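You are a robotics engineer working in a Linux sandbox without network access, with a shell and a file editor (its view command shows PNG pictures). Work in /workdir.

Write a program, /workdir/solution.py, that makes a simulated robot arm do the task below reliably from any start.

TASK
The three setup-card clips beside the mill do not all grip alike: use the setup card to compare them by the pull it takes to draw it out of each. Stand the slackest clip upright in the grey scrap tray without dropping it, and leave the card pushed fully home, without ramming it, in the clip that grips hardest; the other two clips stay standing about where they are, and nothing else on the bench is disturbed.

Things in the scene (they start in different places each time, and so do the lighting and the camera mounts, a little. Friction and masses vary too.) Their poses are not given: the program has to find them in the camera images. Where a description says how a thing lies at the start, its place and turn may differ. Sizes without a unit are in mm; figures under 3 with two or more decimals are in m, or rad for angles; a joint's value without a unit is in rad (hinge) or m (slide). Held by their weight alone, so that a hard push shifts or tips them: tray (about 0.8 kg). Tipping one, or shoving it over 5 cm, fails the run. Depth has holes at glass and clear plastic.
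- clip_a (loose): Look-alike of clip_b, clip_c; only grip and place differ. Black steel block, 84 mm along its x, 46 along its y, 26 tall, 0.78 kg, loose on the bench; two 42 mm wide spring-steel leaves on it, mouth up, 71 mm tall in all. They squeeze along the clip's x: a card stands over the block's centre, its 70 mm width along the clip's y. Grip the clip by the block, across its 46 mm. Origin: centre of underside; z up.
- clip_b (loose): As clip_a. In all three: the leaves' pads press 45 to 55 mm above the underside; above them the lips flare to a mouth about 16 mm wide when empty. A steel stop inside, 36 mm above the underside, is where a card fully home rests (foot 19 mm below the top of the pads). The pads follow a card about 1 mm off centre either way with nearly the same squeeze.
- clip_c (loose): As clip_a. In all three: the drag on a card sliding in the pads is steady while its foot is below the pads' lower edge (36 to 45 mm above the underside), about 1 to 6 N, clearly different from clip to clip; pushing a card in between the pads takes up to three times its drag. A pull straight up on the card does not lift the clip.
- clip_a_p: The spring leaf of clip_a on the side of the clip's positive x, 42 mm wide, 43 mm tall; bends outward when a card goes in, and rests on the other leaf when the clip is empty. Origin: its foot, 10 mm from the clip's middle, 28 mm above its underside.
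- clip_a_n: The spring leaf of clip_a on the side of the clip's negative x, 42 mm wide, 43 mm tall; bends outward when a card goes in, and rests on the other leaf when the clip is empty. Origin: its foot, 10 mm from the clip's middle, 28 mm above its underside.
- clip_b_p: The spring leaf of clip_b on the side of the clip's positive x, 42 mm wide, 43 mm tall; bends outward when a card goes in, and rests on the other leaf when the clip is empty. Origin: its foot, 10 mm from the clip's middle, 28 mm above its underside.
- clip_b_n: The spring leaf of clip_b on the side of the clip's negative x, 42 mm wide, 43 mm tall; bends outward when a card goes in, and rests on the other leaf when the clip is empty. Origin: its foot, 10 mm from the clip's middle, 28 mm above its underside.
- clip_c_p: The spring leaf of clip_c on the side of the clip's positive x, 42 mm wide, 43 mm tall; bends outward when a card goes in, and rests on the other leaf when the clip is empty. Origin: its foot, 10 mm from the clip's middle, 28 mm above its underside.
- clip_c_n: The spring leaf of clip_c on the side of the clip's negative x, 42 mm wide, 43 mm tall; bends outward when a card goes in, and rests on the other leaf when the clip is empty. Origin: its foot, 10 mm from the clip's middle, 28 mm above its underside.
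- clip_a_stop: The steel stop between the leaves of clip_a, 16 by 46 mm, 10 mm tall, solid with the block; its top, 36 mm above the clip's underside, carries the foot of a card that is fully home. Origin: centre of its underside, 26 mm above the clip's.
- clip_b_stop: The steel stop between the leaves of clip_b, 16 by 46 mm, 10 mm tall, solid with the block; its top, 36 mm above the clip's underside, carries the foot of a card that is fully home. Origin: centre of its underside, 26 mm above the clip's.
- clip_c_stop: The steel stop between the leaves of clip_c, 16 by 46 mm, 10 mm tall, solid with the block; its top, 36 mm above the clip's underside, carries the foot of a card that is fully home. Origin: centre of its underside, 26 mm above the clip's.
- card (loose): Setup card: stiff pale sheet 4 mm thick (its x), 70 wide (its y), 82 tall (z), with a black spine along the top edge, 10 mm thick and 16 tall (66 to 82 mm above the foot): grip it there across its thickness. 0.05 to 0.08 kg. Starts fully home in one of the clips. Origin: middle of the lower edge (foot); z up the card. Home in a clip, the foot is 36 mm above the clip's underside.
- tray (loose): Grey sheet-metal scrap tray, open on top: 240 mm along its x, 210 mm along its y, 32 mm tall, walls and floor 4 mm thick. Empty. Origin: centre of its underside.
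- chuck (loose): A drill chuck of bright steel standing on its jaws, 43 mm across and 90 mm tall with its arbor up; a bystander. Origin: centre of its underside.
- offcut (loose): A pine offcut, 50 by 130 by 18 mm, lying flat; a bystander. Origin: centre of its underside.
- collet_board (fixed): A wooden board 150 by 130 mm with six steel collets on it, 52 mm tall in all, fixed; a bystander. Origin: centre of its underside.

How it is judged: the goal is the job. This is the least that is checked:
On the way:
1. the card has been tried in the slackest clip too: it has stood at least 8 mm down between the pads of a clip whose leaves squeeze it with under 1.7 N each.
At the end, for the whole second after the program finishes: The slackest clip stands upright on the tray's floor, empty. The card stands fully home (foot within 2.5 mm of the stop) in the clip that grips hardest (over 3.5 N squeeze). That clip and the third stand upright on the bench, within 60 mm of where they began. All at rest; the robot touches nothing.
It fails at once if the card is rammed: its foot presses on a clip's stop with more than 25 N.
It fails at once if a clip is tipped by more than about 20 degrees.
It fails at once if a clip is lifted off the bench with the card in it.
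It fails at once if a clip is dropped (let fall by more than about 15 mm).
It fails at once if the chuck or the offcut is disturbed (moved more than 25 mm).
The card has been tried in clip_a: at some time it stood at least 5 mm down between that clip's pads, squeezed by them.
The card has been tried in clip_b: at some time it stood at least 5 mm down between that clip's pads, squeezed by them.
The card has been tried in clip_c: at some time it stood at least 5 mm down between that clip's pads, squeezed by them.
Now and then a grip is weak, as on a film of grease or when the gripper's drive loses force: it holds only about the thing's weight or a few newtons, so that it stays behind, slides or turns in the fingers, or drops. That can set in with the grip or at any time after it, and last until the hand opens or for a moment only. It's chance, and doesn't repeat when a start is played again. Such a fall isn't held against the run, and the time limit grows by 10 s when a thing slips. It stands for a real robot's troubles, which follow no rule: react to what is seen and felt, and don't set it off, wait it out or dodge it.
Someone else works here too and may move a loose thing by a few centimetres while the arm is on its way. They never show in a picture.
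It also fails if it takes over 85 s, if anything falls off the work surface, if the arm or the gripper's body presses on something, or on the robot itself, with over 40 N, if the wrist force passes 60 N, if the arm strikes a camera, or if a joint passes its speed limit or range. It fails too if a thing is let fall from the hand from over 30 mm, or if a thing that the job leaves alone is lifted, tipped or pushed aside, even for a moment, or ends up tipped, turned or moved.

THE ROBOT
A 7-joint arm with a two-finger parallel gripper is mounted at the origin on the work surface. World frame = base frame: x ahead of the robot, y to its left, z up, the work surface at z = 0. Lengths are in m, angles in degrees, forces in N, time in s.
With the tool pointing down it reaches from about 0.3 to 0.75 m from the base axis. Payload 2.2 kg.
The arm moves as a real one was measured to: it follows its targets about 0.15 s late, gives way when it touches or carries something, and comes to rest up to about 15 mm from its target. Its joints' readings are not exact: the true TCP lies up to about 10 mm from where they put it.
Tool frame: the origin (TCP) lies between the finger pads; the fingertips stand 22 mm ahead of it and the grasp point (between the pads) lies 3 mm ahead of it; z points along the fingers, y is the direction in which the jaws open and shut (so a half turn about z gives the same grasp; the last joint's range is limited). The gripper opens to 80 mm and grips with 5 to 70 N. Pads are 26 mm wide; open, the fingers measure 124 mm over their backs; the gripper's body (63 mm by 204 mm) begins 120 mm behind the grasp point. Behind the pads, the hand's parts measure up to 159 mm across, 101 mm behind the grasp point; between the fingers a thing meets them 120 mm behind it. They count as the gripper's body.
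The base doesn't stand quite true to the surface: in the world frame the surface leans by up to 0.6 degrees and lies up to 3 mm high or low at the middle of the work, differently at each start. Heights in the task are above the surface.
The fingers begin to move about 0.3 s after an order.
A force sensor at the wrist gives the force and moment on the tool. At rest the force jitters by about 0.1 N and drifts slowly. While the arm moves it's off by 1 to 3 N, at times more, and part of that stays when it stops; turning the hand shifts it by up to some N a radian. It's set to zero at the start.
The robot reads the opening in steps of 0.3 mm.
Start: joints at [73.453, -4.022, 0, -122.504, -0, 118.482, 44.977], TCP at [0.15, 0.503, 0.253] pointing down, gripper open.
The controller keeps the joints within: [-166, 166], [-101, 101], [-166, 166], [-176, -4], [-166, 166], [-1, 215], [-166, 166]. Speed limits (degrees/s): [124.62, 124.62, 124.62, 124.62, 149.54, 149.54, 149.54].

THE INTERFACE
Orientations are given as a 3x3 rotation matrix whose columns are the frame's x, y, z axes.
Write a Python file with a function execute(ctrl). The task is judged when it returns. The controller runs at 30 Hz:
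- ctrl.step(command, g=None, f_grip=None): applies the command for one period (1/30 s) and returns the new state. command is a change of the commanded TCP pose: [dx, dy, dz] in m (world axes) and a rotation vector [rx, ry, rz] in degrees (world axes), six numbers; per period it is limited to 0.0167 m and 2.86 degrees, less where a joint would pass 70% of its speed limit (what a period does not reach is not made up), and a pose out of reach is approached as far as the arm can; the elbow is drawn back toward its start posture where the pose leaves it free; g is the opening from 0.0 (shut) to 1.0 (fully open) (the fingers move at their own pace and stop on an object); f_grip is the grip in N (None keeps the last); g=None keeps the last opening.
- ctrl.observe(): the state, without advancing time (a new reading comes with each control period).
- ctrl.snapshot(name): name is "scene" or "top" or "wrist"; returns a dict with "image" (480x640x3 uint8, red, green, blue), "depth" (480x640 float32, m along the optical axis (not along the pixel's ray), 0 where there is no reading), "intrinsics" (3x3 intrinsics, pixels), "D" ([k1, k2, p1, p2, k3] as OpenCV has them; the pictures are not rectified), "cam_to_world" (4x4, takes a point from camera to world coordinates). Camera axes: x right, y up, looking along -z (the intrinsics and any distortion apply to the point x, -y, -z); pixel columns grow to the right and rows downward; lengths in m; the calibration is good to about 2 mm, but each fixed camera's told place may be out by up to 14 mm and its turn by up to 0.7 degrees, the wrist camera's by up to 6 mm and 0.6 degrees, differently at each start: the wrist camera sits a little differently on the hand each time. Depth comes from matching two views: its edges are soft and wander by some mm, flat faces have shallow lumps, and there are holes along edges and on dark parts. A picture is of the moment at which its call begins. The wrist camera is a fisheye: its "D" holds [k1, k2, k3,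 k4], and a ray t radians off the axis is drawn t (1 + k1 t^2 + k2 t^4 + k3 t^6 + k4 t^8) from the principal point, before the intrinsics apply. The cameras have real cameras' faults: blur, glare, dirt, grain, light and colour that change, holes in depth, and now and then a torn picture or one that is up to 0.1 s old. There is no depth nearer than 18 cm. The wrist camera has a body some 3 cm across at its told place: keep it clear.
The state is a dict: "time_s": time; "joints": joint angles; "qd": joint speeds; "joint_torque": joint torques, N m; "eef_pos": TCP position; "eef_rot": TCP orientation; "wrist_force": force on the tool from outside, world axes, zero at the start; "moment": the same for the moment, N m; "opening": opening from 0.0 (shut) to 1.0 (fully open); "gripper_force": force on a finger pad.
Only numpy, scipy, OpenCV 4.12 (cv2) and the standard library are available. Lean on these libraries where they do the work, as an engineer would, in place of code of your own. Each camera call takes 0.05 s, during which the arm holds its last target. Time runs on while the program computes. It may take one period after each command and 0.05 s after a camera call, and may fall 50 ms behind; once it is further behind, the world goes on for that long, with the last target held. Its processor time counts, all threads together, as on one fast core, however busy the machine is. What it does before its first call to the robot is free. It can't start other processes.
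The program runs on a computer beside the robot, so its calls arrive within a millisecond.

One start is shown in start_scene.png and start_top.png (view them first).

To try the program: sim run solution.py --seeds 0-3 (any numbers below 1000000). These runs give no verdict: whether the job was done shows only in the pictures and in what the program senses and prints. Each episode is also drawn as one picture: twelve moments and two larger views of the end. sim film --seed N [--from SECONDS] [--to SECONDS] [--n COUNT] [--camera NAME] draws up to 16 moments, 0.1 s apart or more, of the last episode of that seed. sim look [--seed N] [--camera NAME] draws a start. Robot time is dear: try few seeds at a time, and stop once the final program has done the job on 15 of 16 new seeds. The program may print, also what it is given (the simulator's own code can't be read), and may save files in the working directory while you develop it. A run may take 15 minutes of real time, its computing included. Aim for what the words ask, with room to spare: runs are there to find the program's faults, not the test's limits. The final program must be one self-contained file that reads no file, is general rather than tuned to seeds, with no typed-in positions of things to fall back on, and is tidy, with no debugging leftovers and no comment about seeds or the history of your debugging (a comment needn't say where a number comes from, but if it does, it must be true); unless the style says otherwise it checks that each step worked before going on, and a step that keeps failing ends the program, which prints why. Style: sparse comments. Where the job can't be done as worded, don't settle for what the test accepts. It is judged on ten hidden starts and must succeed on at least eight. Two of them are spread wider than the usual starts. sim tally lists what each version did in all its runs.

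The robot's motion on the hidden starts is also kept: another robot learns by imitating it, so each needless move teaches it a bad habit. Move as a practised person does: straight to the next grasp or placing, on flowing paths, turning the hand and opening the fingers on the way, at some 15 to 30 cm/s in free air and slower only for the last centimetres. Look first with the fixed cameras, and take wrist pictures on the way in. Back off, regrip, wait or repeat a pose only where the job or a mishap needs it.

View /workdir/start_scene.png

View /workdir/start_top.png

```bash
cd /workdir; ls -la; sim --help; sim run --help; sim look --help; sim film --help; nproc; python3 -c "import matplotlib; print(matplotlib.__version__)"
```

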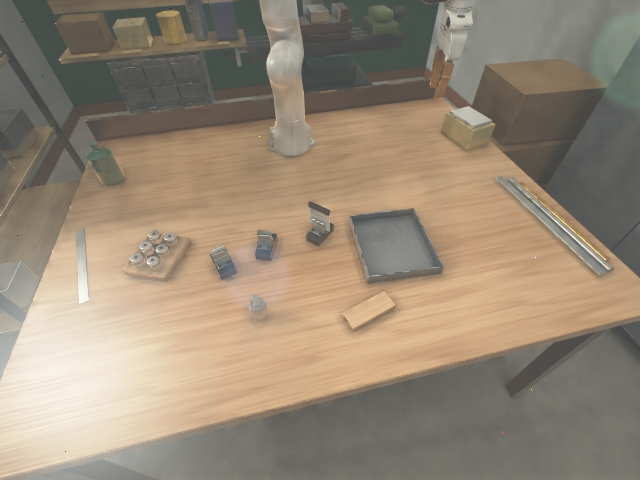

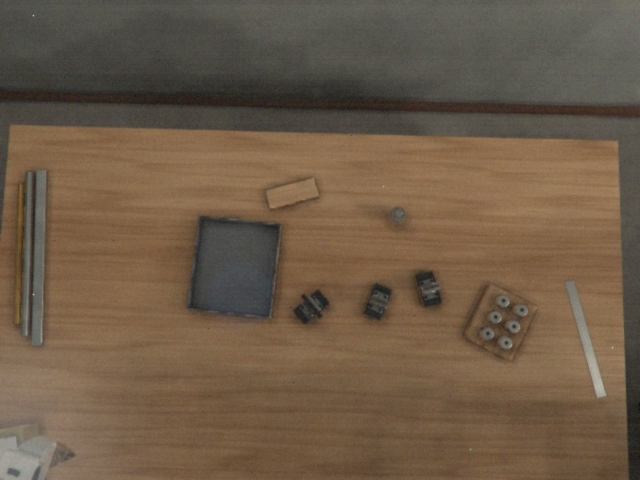

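```text
total 704
drwxr-xr-x  3 agent agent   4096 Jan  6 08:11 .
drwxr-xr-x 23 root  root    4096 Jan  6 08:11 ..
drwxr-xr-x  2 agent agent   4096 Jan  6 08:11 pics
-rw-r--r--  1 agent agent 293467 Jan  1  1970 start_scene.png
-rw-r--r--  1 agent agent 412829 Jan  1  1970 start_top.png
usage: sim [-h] {run,look,film,tally} ...

positional arguments:
  {run,look,film,tally}

options:
  -h, --help            show this help message and exit
usage: sim run [-h] [--seeds SEEDS] [--film] program

positional arguments:
  program

options:
  -h, --help     show this help message and exit
  --seeds SEEDS
  --film
usage: sim look [-h] [--seed SEED] [--camera CAMERA]

options:
  -h, --help       show this help message and exit
  --seed SEED
  --camera CAMERA
usage: sim film [-h] [--seed SEED] [--from START] [--to STOP] [--n N]
                [--camera CAMERA]

options:
  -h, --help       show this help message and exit
  --seed SEED
  --from START
  --to STOP
  --n N
  --camera CAMERA
4
Traceback (most recent call last):
  File "<string>", line 1, in <module>
    import matplotlib; print(matplotlib.__version__)
    ^^^^^^^^^^^^^^^^^
ModuleNotFoundError: No module named 'matplotlib'
```

```bash
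cd /workdir; mkdir -p data; cat > probe0.py <<'E'
import numpy as np, pickle, time, os
def execute(ctrl):
    s=ctrl.observe()
    d={n:ctrl.snapshot(n) for n in ("scene","top","wrist")}
    d['top2']=ctrl.snapshot('top')
    d['s']=s
    k=len(os.listdir('/workdir/data'))
    pickle.dump(d,open('/workdir/data/p0_%d.pkl'%(time.time()*1000%1e9),'wb'))
    np.set_printoptions(precision=4,suppress=True)
    print(s)
    for n in ("scene","top","wrist"): print(n,d[n]['intrinsics'],d[n]['D'],d[n]['cam_to_world'])
E
sim run probe0.py --seeds 0-5; ls data pics
```

```text
seed 0: ran (1.5 s)
  peaks (forces smoothed over 0.04 s; joint_speed as a share of its limit): {'wrist_N': 0.09, 'joint_speed': 0.0}
  printed:
    {'time_s': 0.0, 'joints': array([  73.4518,   -4.0282,    0.0026, -122.5682,   -0.    ,  118.4735,
             44.9798]), 'qd': array([-0.0337, -0.0123, -0.031 , -0.0094,  0.0194,  0.035 , -0.0025]), 'joint_torque': array([ -0.0631, -27.9817,  -0.1226,  22.8537,   0.5573,   2.4504,
             0.0044]), 'eef_pos': array([0.1494, 0.5028, 0.2526]), 'eef_rot': array([[ 0.2848,  0.9586, -0.0003],
           [ 0.9586, -0.2848, -0.0011],
           [-0.0012,  0.    , -1.    ]]), 'wrist_force': array([0., 0., 0.]), 'moment': array([-0.0024, -0.0016, -0.0037]), 'gripper_force': 0.0, 'opening': 1.000695652173913}
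    scene [[332.1333   0.     319.5   ]
     [  0.     332.1333 239.5   ]
     [  0.       0.       1.    ]] [0.0016 0.     0.     0.     0.    ] [[ 0.2043 -0.7498  0.6293  1.1901]
     [ 0.9788  0.147  -0.1426 -0.1564]
     [ 0.0143  0.6451  0.764   0.7832]
     [ 0.      0.      0.      1.    ]]
    top [[591.8667   0.     314.0333]
     [  0.     591.8667 263.1   ]
     [  0.       0.       1.    ]] [0.0107 0.     0.     0.     0.    ] [[-0.013   0.994  -0.1088  0.4516]
     [-0.9999 -0.0135 -0.0036 -0.0413]
     [-0.005   0.1088  0.9941  1.5166]
     [ 0.      0.      0.      1.    ]]
    wrist [[299.944   0.    315.836]
     [  0.    299.948 250.448]
     [  0.      0.      1.   ]] [-0.0233 -0.0003 -0.0001 -0.0005] [[ 0.9584  0.2769  0.0689  0.1849]
     [-0.2854  0.9304  0.2298  0.5644]
     [-0.0005 -0.2399  0.9708  0.4159]
     [ 0.      0.      0.      1.    ]]
seed 1: ran (1.5 s)
  peaks (forces smoothed over 0.04 s; joint_speed as a share of its limit): {'wrist_N': 0.05, 'joint_speed': 0.0}
  printed:
    {'time_s': 0.0, 'joints': array([  73.4535,   -4.0263,    0.0003, -122.5695,    0.0005,  118.4777,
             44.9765]), 'qd': array([-0.031 ,  0.0167,  0.0529,  0.0268,  0.0295,  0.055 ,  0.0198]), 'joint_torque': array([ -0.2391, -27.7492,  -0.3017,  22.9289,   0.5701,   2.4749,
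             0.0043]), 'eef_pos': array([0.1494, 0.5028, 0.2526]), 'eef_rot': array([[ 0.2848,  0.9586, -0.0003],
           [ 0.9586, -0.2848, -0.0011],
           [-0.0011, -0.    , -1.    ]]), 'wrist_force': array([0., 0., 0.]), 'moment': array([ 0.0036, -0.0083,  0.0024]), 'gripper_force': 0.0, 'opening': 1.000695652173913}
    scene [[332.1333   0.     319.5   ]
     [  0.     332.1333 239.5   ]
     [  0.       0.       1.    ]] [0.0016 0.     0.     0.     0.    ] [[ 0.2449 -0.7222  0.6468  1.2023]
     [ 0.9695  0.1768 -0.1697 -0.1707]
     [ 0.0082  0.6687  0.7435  0.7303]
     [ 0.      0.      0.      1.    ]]
    top [[591.8667   0.     314.0333]
     [  0.     591.8667 263.1   ]
     [  0.       0.       1.    ]] [0.0107 0.     0.     0.     0.    ] [[-0.0199  0.9939 -0.1085  0.4366]
     [-0.9998 -0.0207 -0.0064 -0.0184]
     [-0.0086  0.1084  0.9941  1.53  ]
     [ 0.      0.      0.      1.    ]]
    wrist [[299.944   0.    315.836]
     [  0.    299.948 250.448]
     [  0.      0.      1.   ]] [-0.0233 -0.0003 -0.0001 -0.0005] [[ 0.9584  0.2769  0.0689  0.1849]
     [-0.2854  0.9304  0.2298  0.5644]
     [-0.0005 -0.2399  0.9708  0.4159]
     [ 0.      0.      0.      1.    ]]
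seed 2: ran (1.5 s)
  peaks (forces smoothed over 0.04 s; joint_speed as a share of its limit): {'wrist_N': 0.02, 'joint_speed': 0.0}
  printed:
    {'time_s': 0.0, 'joints': array([  73.4557,   -4.0267,    0.0014, -122.5685,   -0.0013,  118.4792,
             44.9776]), 'qd': array([ 0.0263, -0.005 ,  0.014 , -0.0251,  0.0112,  0.0043,  0.005 ]), 'joint_torque': array([ -0.0203, -28.0296,  -0.0936,  22.8404,   0.5621,   2.4473,
            -0.013 ]), 'eef_pos': array([0.1494, 0.5028, 0.2526]), 'eef_rot': array([[ 0.2847,  0.9586, -0.0003],
           [ 0.9586, -0.2847, -0.0011],
           [-0.0011,  0.    , -1.    ]]), 'wrist_force': array([0., 0., 0.]), 'moment': array([ 0.0009,  0.0047, -0.0026]), 'gripper_force': 0.0, 'opening': 1.000695652173913}
    scene [[332.1333   0.     319.5   ]
     [  0.     332.1333 239.5   ]
     [  0.       0.       1.    ]] [0.0016 0.     0.     0.     0.    ] [[ 0.1902 -0.7492  0.6345  1.2054]
     [ 0.9818  0.1456 -0.1223 -0.1447]
     [-0.0008  0.6462  0.7632  0.7588]
     [ 0.      0.      0.      1.    ]]
    top [[591.8667   0.     314.0333]
     [  0.     591.8667 263.1   ]
     [  0.       0.       1.    ]] [0.0107 0.     0.     0.     0.    ] [[ 0.0132  0.9928 -0.1192  0.4396]
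     [-0.9998  0.0146  0.0103 -0.0168]
     [ 0.012   0.1191  0.9928  1.5421]
     [ 0.      0.      0.      1.    ]]
    wrist [[299.944   0.    315.836]
     [  0.    299.948 250.448]
     [  0.      0.      1.   ]] [-0.0233 -0.0003 -0.0001 -0.0005] [[ 0.9584  0.2769  0.0689  0.1849]
     [-0.2854  0.9304  0.2298  0.5643]
     [-0.0005 -0.2399  0.9708  0.4159]
     [ 0.      0.      0.      1.    ]]
seed 3: ran (1.5 s)
  peaks (forces smoothed over 0.04 s; joint_speed as a share of its limit): {'wrist_N': 0.04, 'joint_speed': 0.0}
  printed:
    {'time_s': 0.0, 'joints': array([  73.4541,   -4.0269,   -0.0003, -122.5686,    0.0027,  118.477 ,
             44.9781]), 'qd': array([ 0.0109,  0.005 ,  0.0232, -0.0123,  0.0108,  0.0009,  0.0047]), 'joint_torque': array([  0.2446, -27.9808,   0.178 ,  22.8366,   0.568 ,   2.4598,
             0.0067]), 'eef_pos': array([0.1494, 0.5028, 0.2526]), 'eef_rot': array([[ 0.2848,  0.9586, -0.0004],
           [ 0.9586, -0.2848, -0.0011],
           [-0.0011, -0.    , -1.    ]]), 'wrist_force': array([0., 0., 0.]), 'moment': array([-0.0024, -0.0033, -0.0051]), 'gripper_force': 0.0, 'opening': 1.000695652173913}
    scene [[332.1333   0.     319.5   ]
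     [  0.     332.1333 239.5   ]
     [  0.       0.       1.    ]] [0.0016 0.     0.     0.     0.    ] [[ 0.2028 -0.7543  0.6245  1.201 ]
     [ 0.9792  0.1577 -0.1276 -0.1553]
     [-0.0022  0.6374  0.7706  0.7643]
     [ 0.      0.      0.      1.    ]]
    top [[591.8667   0.     314.0333]
     [  0.     591.8667 263.1   ]
     [  0.       0.       1.    ]] [0.0107 0.     0.     0.     0.    ] [[ 0.0237  0.9948 -0.0995  0.4392]
     [-0.9997  0.0232 -0.0056 -0.0268]
     [-0.0033  0.0996  0.995   1.5383]
     [ 0.      0.      0.      1.    ]]
    wrist [[299.944   0.    315.836]
     [  0.    299.948 250.448]
     [  0.      0.      1.   ]] [-0.0233 -0.0003 -0.0001 -0.0005] [[ 0.9584  0.2769  0.0689  0.1849]
     [-0.2854  0.9304  0.2298  0.5644]
     [-0.0005 -0.2399  0.9708  0.4159]
     [ 0.      0.      0.      1.    ]]
seed 4: ran (1.5 s)
  peaks (forces smoothed over 0.04 s; joint_speed as a share of its limit): {'wrist_N': 0.05, 'joint_speed': 0.0}
  printed:
    {'time_s': 0.0, 'joints': array([  73.4539,   -4.0262,    0.0009, -122.5668,    0.0008,  118.4768,
             44.9745]), 'qd': array([-0.0106, -0.0273, -0.01  , -0.0126,  0.0108, -0.0135,  0.0023]), 'joint_torque': array([ -0.1622, -27.7647,  -0.2453,  22.9164,   0.5544,   2.492 ,
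            -0.0168]), 'eef_pos': array([0.1494, 0.5028, 0.2526]), 'eef_rot': array([[ 0.2847,  0.9586, -0.0003],
           [ 0.9586, -0.2847, -0.0011],
           [-0.0011, -0.    , -1.    ]]), 'wrist_force': array([0., 0., 0.]), 'moment': array([ 0.0095, -0.0068,  0.0102]), 'gripper_force': 0.0, 'opening': 1.000695652173913}
    scene [[332.1333   0.     319.5   ]
     [  0.     332.1333 239.5   ]
     [  0.       0.       1.    ]] [0.0016 0.     0.     0.     0.    ] [[ 0.2039 -0.7215  0.6617  1.2098]
     [ 0.9789  0.1578 -0.1296 -0.1291]
     [-0.0109  0.6742  0.7385  0.7671]
     [ 0.      0.      0.      1.    ]]
    top [[591.8667   0.     314.0333]
     [  0.     591.8667 263.1   ]
     [  0.       0.       1.    ]] [0.0107 0.     0.     0.     0.    ] [[ 0.0066  0.9936 -0.1126  0.4356]
     [-0.9999  0.0054 -0.011  -0.0308]
     [-0.0103  0.1126  0.9936  1.5326]
     [ 0.      0.      0.      1.    ]]
    wrist [[299.944   0.    315.836]
     [  0.    299.948 250.448]
     [  0.      0.      1.   ]] [-0.0233 -0.0003 -0.0001 -0.0005] [[ 0.9584  0.2769  0.0689  0.1849]
     [-0.2854  0.9304  0.2298  0.5644]
     [-0.0005 -0.2399  0.9708  0.4159]
     [ 0.      0.      0.      1.    ]]
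seed 5: ran (1.5 s)
  peaks (forces smoothed over 0.04 s; joint_speed as a share of its limit): {'wrist_N': 0.04, 'joint_speed': 0.0}
  printed:
    {'time_s': 0.0, 'joints': array([  73.4542,   -4.0284,    0.0005, -122.5712,    0.0011,  118.4748,
             44.974 ]), 'qd': array([-0.0163, -0.035 ,  0.0212,  0.014 ,  0.0222, -0.0385, -0.0219]), 'joint_torque': array([ -0.0717, -28.0734,  -0.1442,  22.8108,   0.5496,   2.4411,
             0.011 ]), 'eef_pos': array([0.1494, 0.5028, 0.2526]), 'eef_rot': array([[ 0.2847,  0.9586, -0.0004],
           [ 0.9586, -0.2847, -0.0011],
           [-0.0012, -0.    , -1.    ]]), 'wrist_force': array([0., 0., 0.]), 'moment': array([-0.0008,  0.0021,  0.0034]), 'gripper_force': 0.0, 'opening': 1.000695652173913}
    scene [[332.1333   0.     319.5   ]
     [  0.     332.1333 239.5   ]
     [  0.       0.       1.    ]] [0.0016 0.     0.     0.     0.    ] [[ 0.2004 -0.7478  0.633   1.2003]
     [ 0.9796  0.1411 -0.1433 -0.1658]
     [ 0.0178  0.6488  0.7608  0.7617]
     [ 0.      0.      0.      1.    ]]
    top [[591.8667   0.     314.0333]
     [  0.     591.8667 263.1   ]
     [  0.       0.       1.    ]] [0.0107 0.     0.     0.     0.    ] [[-0.0215  0.994  -0.107   0.4383]
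     [-0.9998 -0.0209  0.0067 -0.023 ]
     [ 0.0044  0.1072  0.9942  1.5178]
     [ 0.      0.      0.      1.    ]]
    wrist [[299.944   0.    315.836]
     [  0.    299.948 250.448]
     [  0.      0.      1.   ]] [-0.0233 -0.0003 -0.0001 -0.0005] [[ 0.9584  0.2769  0.0689  0.1849]
     [-0.2854  0.9304  0.2298  0.5643]
     [-0.0005 -0.2399  0.9708  0.4159]
     [ 0.      0.      0.      1.    ]]
6 run
data:
p0_223099760.pkl
p0_223099796.pkl
p0_223099812.pkl
p0_223100029.pkl
p0_223104436.pkl
p0_223104860.pkl

pics:
```

```bash
cd /workdir; cat > v0.py <<'E'
import numpy as np,pickle,glob,cv2
def cloud(s):
    K=s['intrinsics'];D=np.array(s['D'])
    u,v=np.meshgrid(np.arange(640.),np.arange(480.))
    p=np.stack([u,v],-1).reshape(-1,1,2)
    n=(cv2.fisheye.undistortPoints(p,K,D[:4]) if len(D)==4 else cv2.undistortPoints(p,K,D)).reshape(480,640,2)
    d=s['depth']
    P=np.stack([n[...,0]*d,-n[...,1]*d,-d],-1)
    T=s['cam_to_world']
    return P@T[:3,:3].T+T[:3,3]
if __name__=='__main__':
  rows=[];rows2=[]
  for f in sorted(glob.glob('data/p0*')):
    d=pickle.load(open(f,'rb'))
    for n,R,c in (('top',rows,(slice(150,390),slice(120,600))),('scene',rows2,(slice(140,380),slice(60,540)))):
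        s=d[n];P=cloud(s)
        h=cv2.applyColorMap(np.clip((P[...,2]+.02)/.14*255,0,255).astype(np.uint8),cv2.COLORMAP_TURBO);h[s['depth']==0]=0
        R.append(cv2.resize(np.hstack([s['image'][...,::-1][c],h[c]]),None,fx=1.7,fy=1.7,interpolation=cv2.INTER_NEAREST))
  cv2.imwrite('a.png',np.vstack(rows[:3]));cv2.imwrite('a2.png',np.vstack(rows[3:]));cv2.imwrite('b.png',np.vstack(rows2[:3]))
  cv2.imwrite('c.png',d['wrist']['image'][...,::-1])
E
python3 v0.py
```

View /workdir/a.png

View /workdir/a2.png

View /workdir/b.png

View /workdir/c.png

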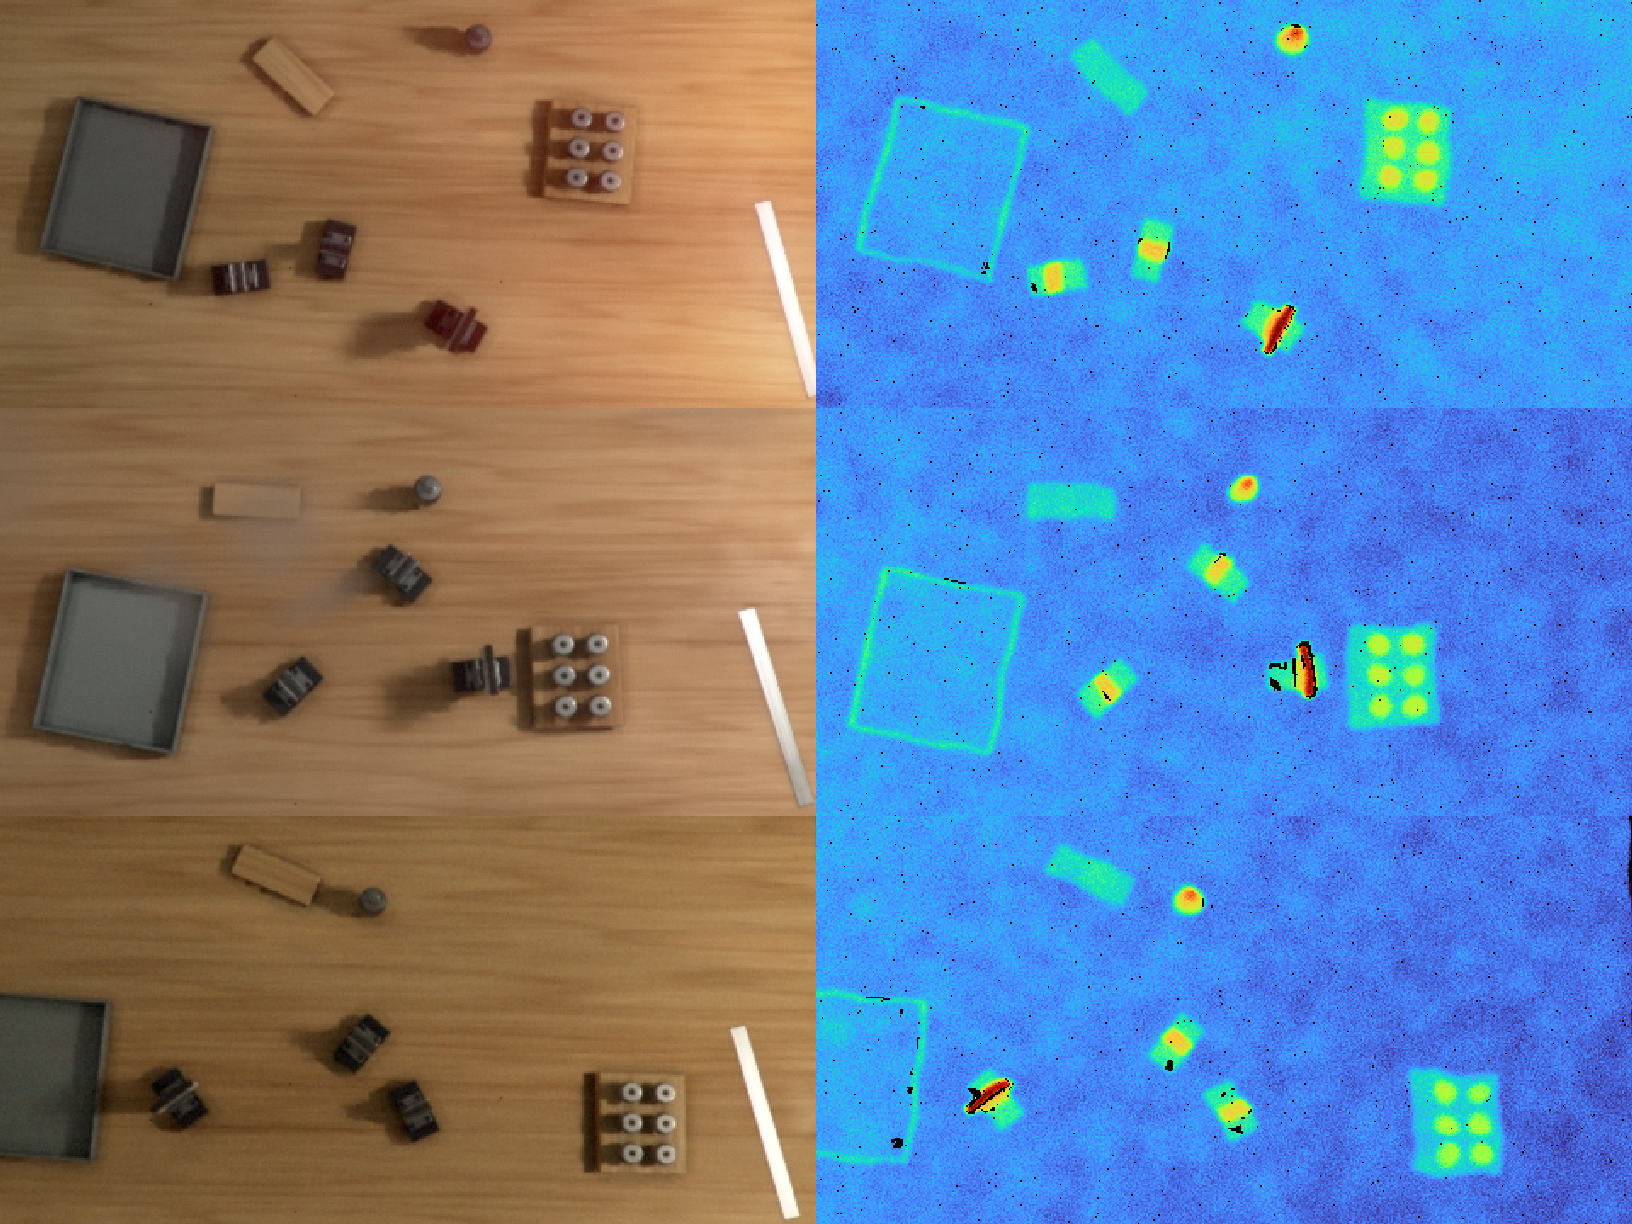

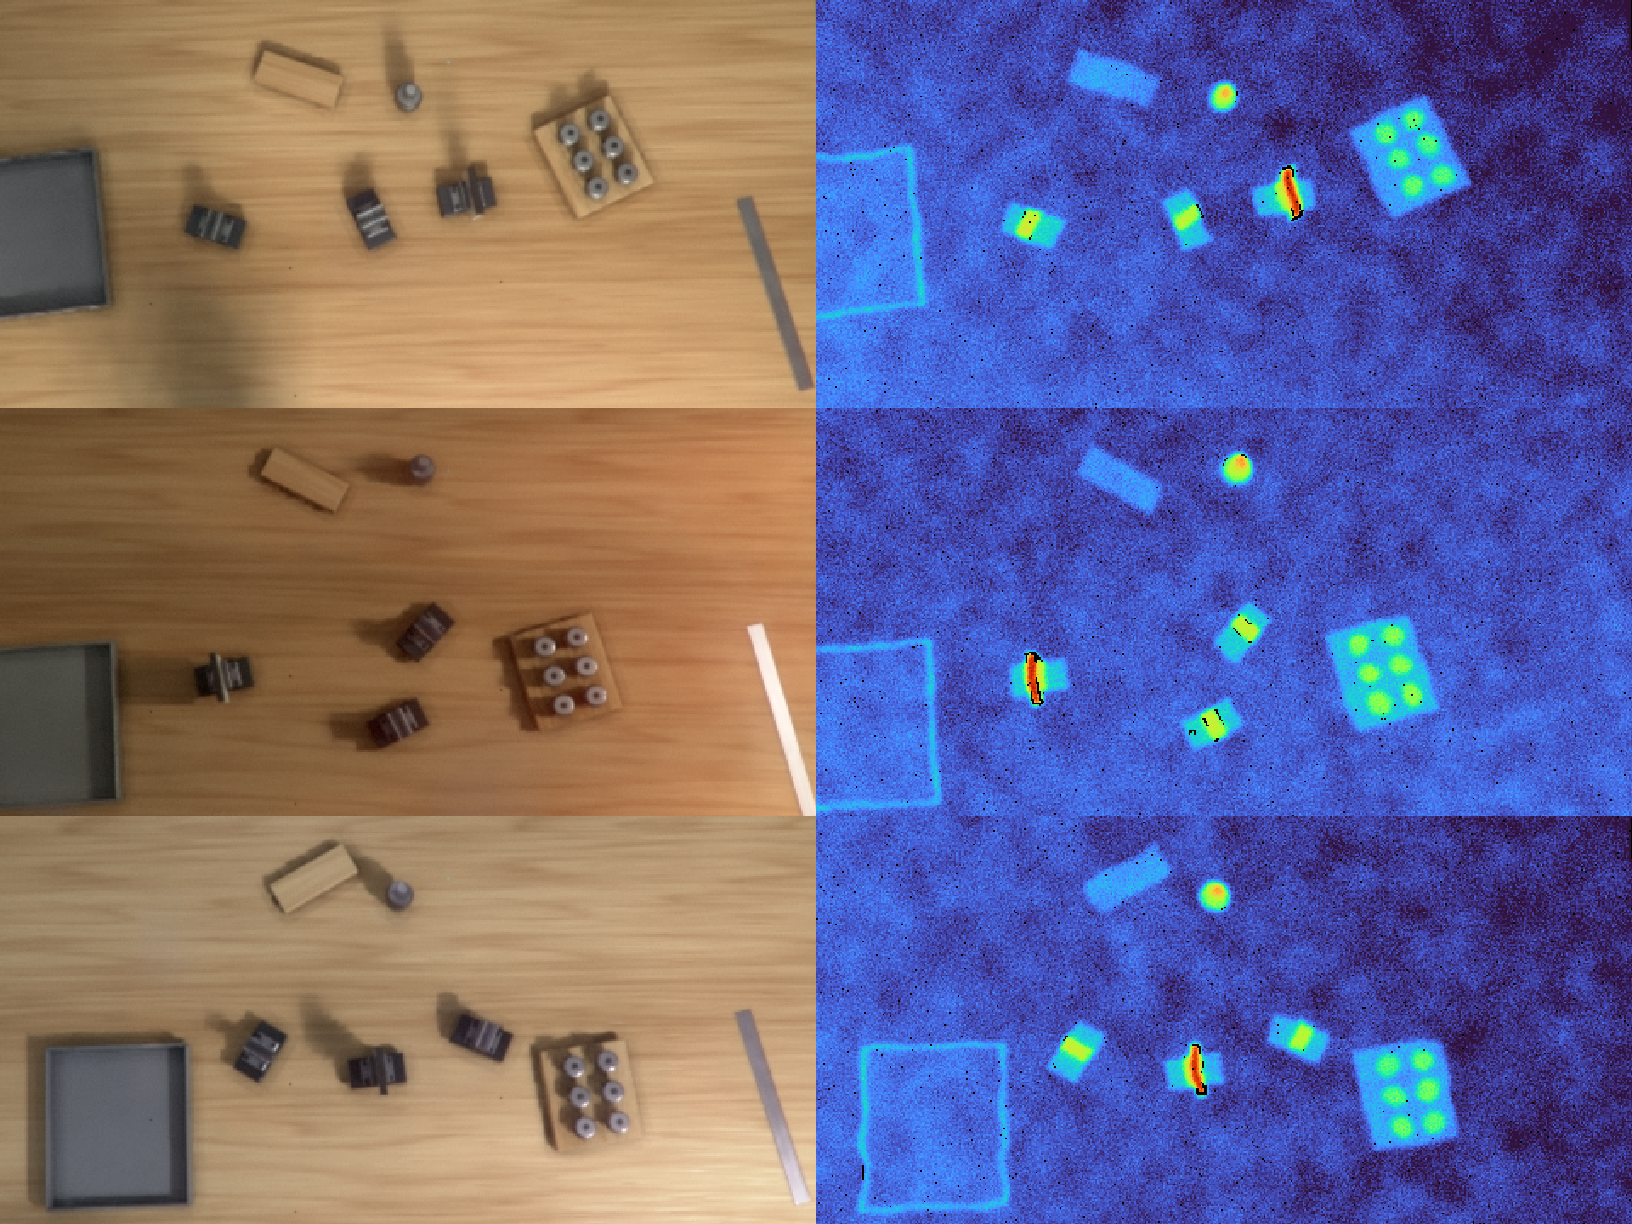

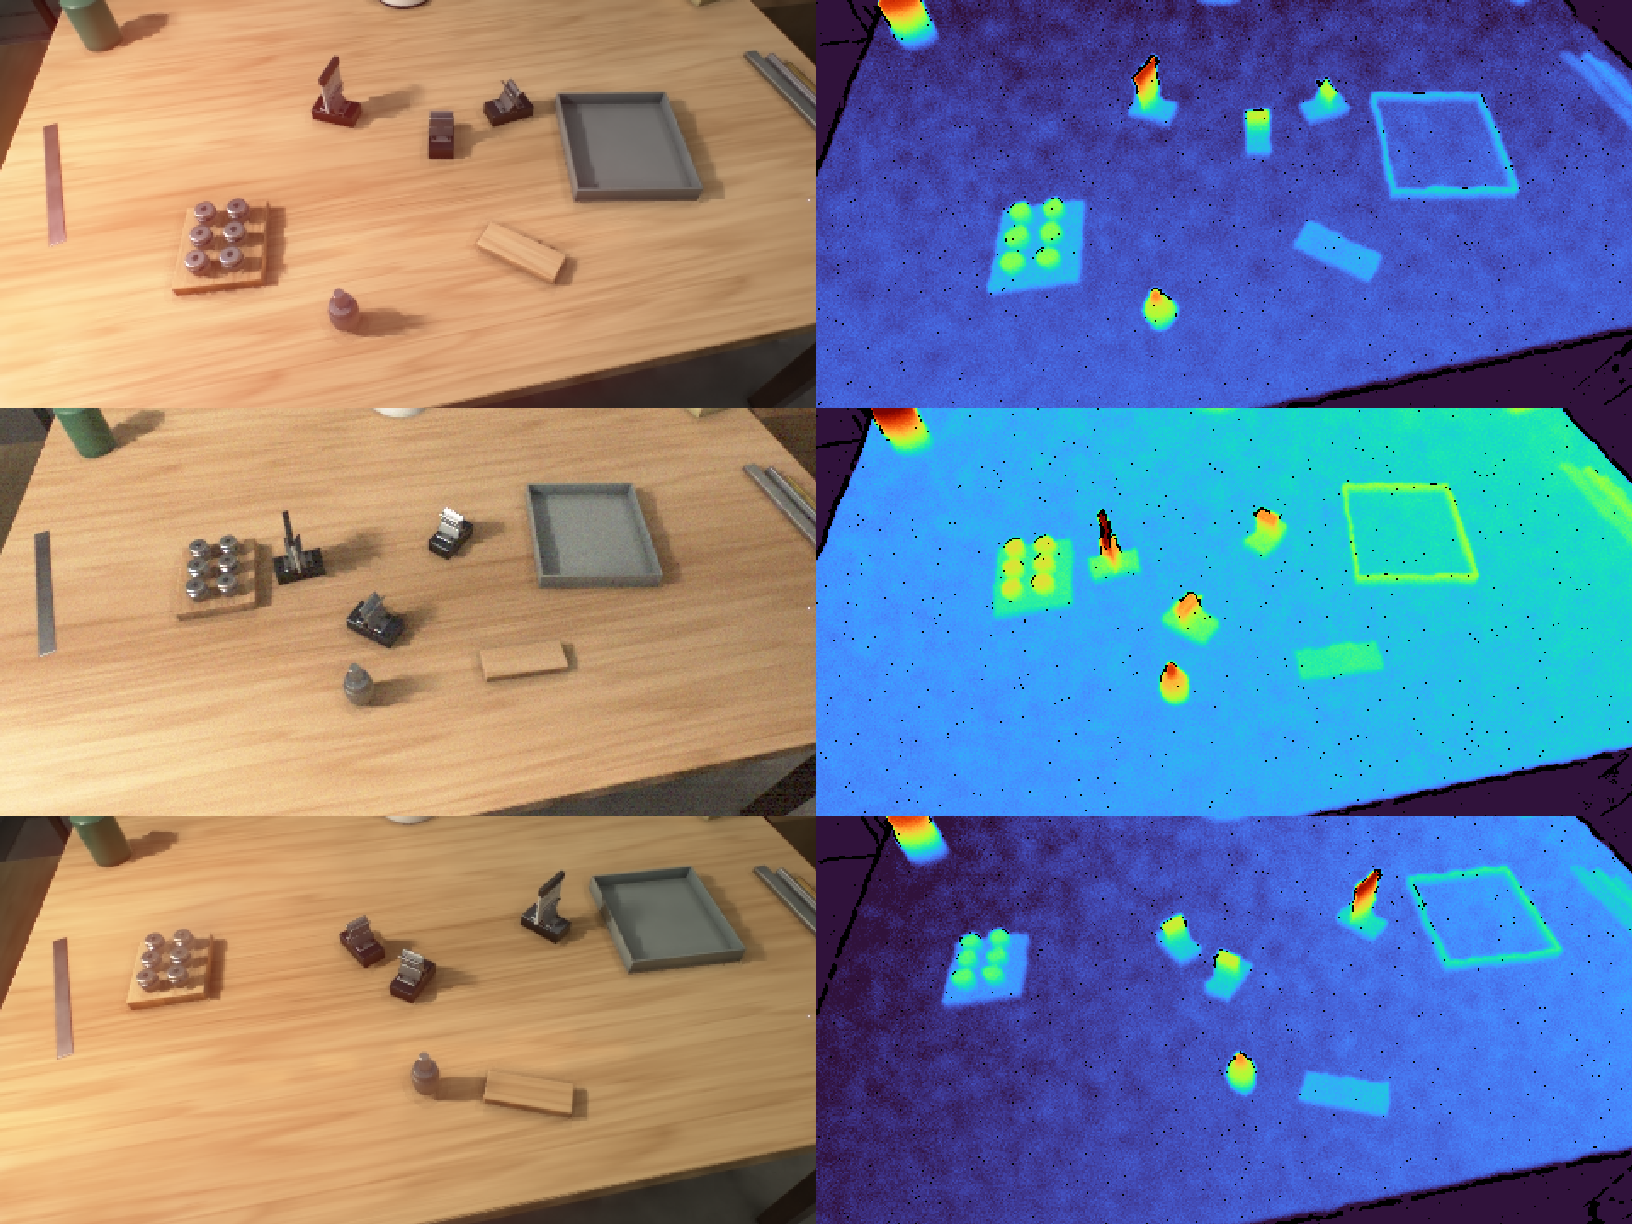

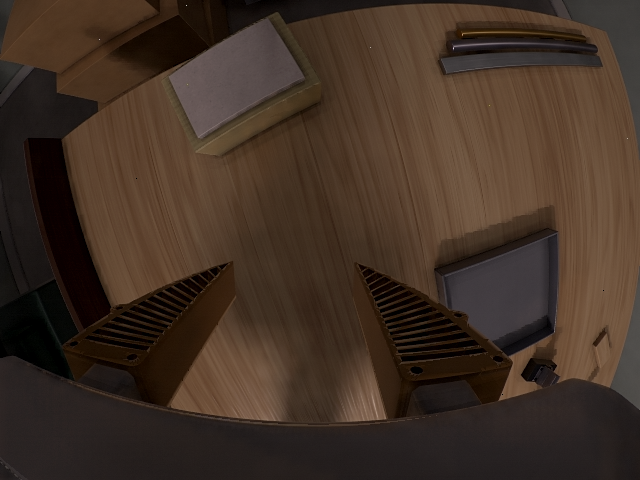

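```bash
cd /workdir; cat > probe1.py <<'E'
import numpy as np, pickle, time, os, cv2
from scipy.spatial.transform import Rotation as Rot
def cloud(s):
    K=s['intrinsics'];D=np.array(s['D'])
    u,v=np.meshgrid(np.arange(640.),np.arange(480.))
    p=np.stack([u,v],-1).reshape(-1,1,2)
    n=(cv2.fisheye.undistortPoints(p,K,D[:4]) if len(D)==4 else cv2.undistortPoints(p,K,D)).reshape(480,640,2)
    d=s['depth']
    P=np.stack([n[...,0]*d,-n[...,1]*d,-d],-1)
    T=s['cam_to_world']
    return P@T[:3,:3].T+T[:3,3]
def find(s,box):
    P=cloud(s);ok=(s['depth']>0)&box(P)
    Q=P[ok][::11];A=np.c_[Q[:,:2],np.ones(len(Q))];m=np.abs(Q[:,2]-np.median(Q[:,2]))<.015
    for i in range(4):
        c=np.linalg.lstsq(A[m],Q[m,2],rcond=None)[0];m=np.abs(A@c-Q[:,2])<.005
    H=P[...,2]-P[...,:2]@c[:2]-c[2]
    n,l=cv2.connectedComponents(cv2.morphologyEx((ok&(H>.014)&(H<.13)).astype(np.uint8),cv2.MORPH_CLOSE,np.ones((5,5))))
    out=[]
    for i in range(1,n):
        m=(l==i)&ok&(H>.014)
        if m.sum()<150: continue
        (x,y),(w,h),a=cv2.minAreaRect(P[m][:,:2].astype(np.float32))
        top=np.percentile(H[m],97)
        if w<h: w,h,a=h,w,a+90
        if .07<w<.11 and top>.05:
            mm=m&(H>top-.02); q=P[mm][:,:2]; e=np.linalg.eigh(np.cov(q.T))[1][:,1]
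            out.append((q.mean(0),np.degrees(np.arctan2(e[1],e[0])),top))
    return out,c
def RR(y):
    c,s=np.cos(np.radians(y)),np.sin(np.radians(y));return np.array([[c,s,0],[s,-c,0],[0,0,-1]])
def execute(ctrl):
    log=[];snaps=[]
    s=ctrl.observe();cp=s['eef_pos'].copy();cy=73.45
    def snap(n,tag):
        s=ctrl.observe();d=ctrl.snapshot(n);snaps.append((tag,d,s));return d
    def step(p,y,g=None,f=None):
        nonlocal cp,cy
        s=ctrl.step(np.r_[p-cp,0,0,y-cy],g,f);cp=np.array(p);cy=y;log.append((cp.copy(),cy,s));return s
    def move(p,y,T,g=None,lin=False):
        p0,y0=cp.copy(),cy;n=int(T*30)
        for i in range(1,n+1):
            u=i/n
            if not lin:u=u**3*(10-15*u+6*u*u)
            step(p0+(p-p0)*u,y0+(y-y0)*u,g)
    def hold(T,g=None,f=None):
        for i in range(int(T*30)): s=step(cp,cy,g,f)
        return s
    def settle(p,T):
        for i in range(int(T*30)):
            s=ctrl.observe();step(cp+.08*(p-s['eef_pos']),cy)
    snap('wrist','start')
    cl,c=find(snap('top','top'),lambda P:(P[...,0]>.25)&(P[...,0]<.8)&(np.abs(P[...,1])<.45))
    print(cl)
    cl.sort(key=lambda c:-c[2])
    w=lambda a:(a+70)%180-70
    xy,y,_=cl[0];y=w(y)
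    move(np.r_[xy,.2],y,2.8);hold(.6)
    o,c=find(snap('wrist','above'),lambda P:np.linalg.norm(P[...,:2]-xy,axis=-1)<.13)
    o.sort(key=lambda c:-c[2]);print(o,c)
    off=o[0][0]-xy;xy=o[0][0];y+=(o[0][1]-y+90)%180-90;z0=xy@c[:2]+c[2]
    move(np.r_[xy,z0+.15],y,1,.5);settle(np.r_[xy,z0+.15],1);snap('wrist','hover')
    move(cp-[0,0,.037],y,1);settle(np.r_[xy,z0+.113],1);snap('wrist','pre')
    hold(1.5,0,40);snap('wrist','grip')
    move(cp+[0,0,.05],y,4,lin=True);hold(1);snap('wrist','out')
    move(cp-[0,0,.048],y,3,lin=True);hold(.5);snap('wrist','in')
    move(cp+[0,0,.05],y,2,lin=True);hold(1);
    for xy,y,_ in cl[1:]:
        xy=xy+off;y=w(y)
        move(np.r_[xy,z0+.165],y,2);hold(.5);settle(np.r_[xy,z0+.165],1);snap('wrist','next');snap('top','top')
    pickle.dump((log,snaps),open('/workdir/data/p1_%d.pkl'%(time.time()*1000%1e9),'wb'))
E
sim run probe1.py --seeds 0-2; ls data pics
```

```text
seed 0: stopped at 3.55 s: the program stopped with an error, or used up its computing time (3.55 s)
  peaks (forces smoothed over 0.04 s; joint_speed as a share of its limit): {'wrist_N': 1.11, 'joint_speed': 0.42}
  printed:
    Traceback (most recent call last):
      File "/workdir/probe1.py", line 61, in execute
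        off=o[0][0]-xy;xy=o[0][0];y+=(o[0][1]-y+90)%180-90;z0=xy@c[:2]+c[2]
            ~^^^
    IndexError: list index out of range
    [(array([ 0.65654899, -0.14033556]), np.float64(139.39581883388723), np.float64(0.0638281297451168)), (array([ 0.50490157, -0.25931713]), np.float64(-174.42669452110815), np.float64(0.11253125395817822)), (array([0.48684073, 0.02290497]), np.float64(-146.0661301613808), np.float64(0.06460708464687481))]
    [] [0.00067635 0.0007054  0.00668457]
seed 1: ran (29.3 s)
  peaks (forces smoothed over 0.04 s; joint_speed as a share of its limit): {'wrist_N': 2.45, 'joint_speed': 0.51}
  printed:
    [(array([ 0.5911952 , -0.21591694]), np.float64(-166.95080816300205), np.float64(0.11256951191020252)), (array([ 0.56102639, -0.06676949]), np.float64(131.44200129283914), np.float64(0.06383762496576562)), (array([0.55657166, 0.16663034]), np.float64(150.1774551891769), np.float64(0.06459266218897973))]
    [(array([ 0.60610842, -0.23820511]), np.float64(-168.72207841289196), np.float64(0.11900351623993548)), (array([ 0.57221676, -0.10203369]), np.float64(120.49006920079317), np.float64(0.0702796532097781))] [-0.00696329 -0.01240565  0.00628206]
seed 2: stopped at 3.55 s: the program stopped with an error, or used up its computing time (3.55 s)
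  peaks (forces smoothed over 0.04 s; joint_speed as a share of its limit): {'wrist_N': 0.61, 'joint_speed': 0.31}
  printed:
    Traceback (most recent call last):
      File "/workdir/probe1.py", line 61, in execute
        off=o[0][0]-xy;xy=o[0][0];y+=(o[0][1]-y+90)%180-90;z0=xy@c[:2]+c[2]
            ~^^^
    IndexError: list index out of range
    [(array([ 0.56980608, -0.07725005]), np.float64(49.7028306510529), np.float64(0.06783746066753654)), (array([0.48770196, 0.1912786 ]), np.float64(129.12387510412356), np.float64(0.10958045679799484)), (array([ 0.46977363, -0.16214708]), np.float64(110.21550536482943), np.float64(0.06554766480663016))]
    [] [ 0.01022307  0.00040249 -0.00264499]
seed 0 drawn, picture: /workdir/pics/film_9_0.png
seed 1 drawn, picture: /workdir/pics/film_9_1.png
seed 2 drawn, picture: /workdir/pics/film_9_2.png
3 run
data:
p0_223099760.pkl
p0_223099796.pkl
p0_223099812.pkl
p0_223100029.pkl
p0_223104436.pkl
p0_223104860.pkl
p1_223213968.pkl

pics:
film_9_0.png
film_9_1.png
film_9_2.png
```

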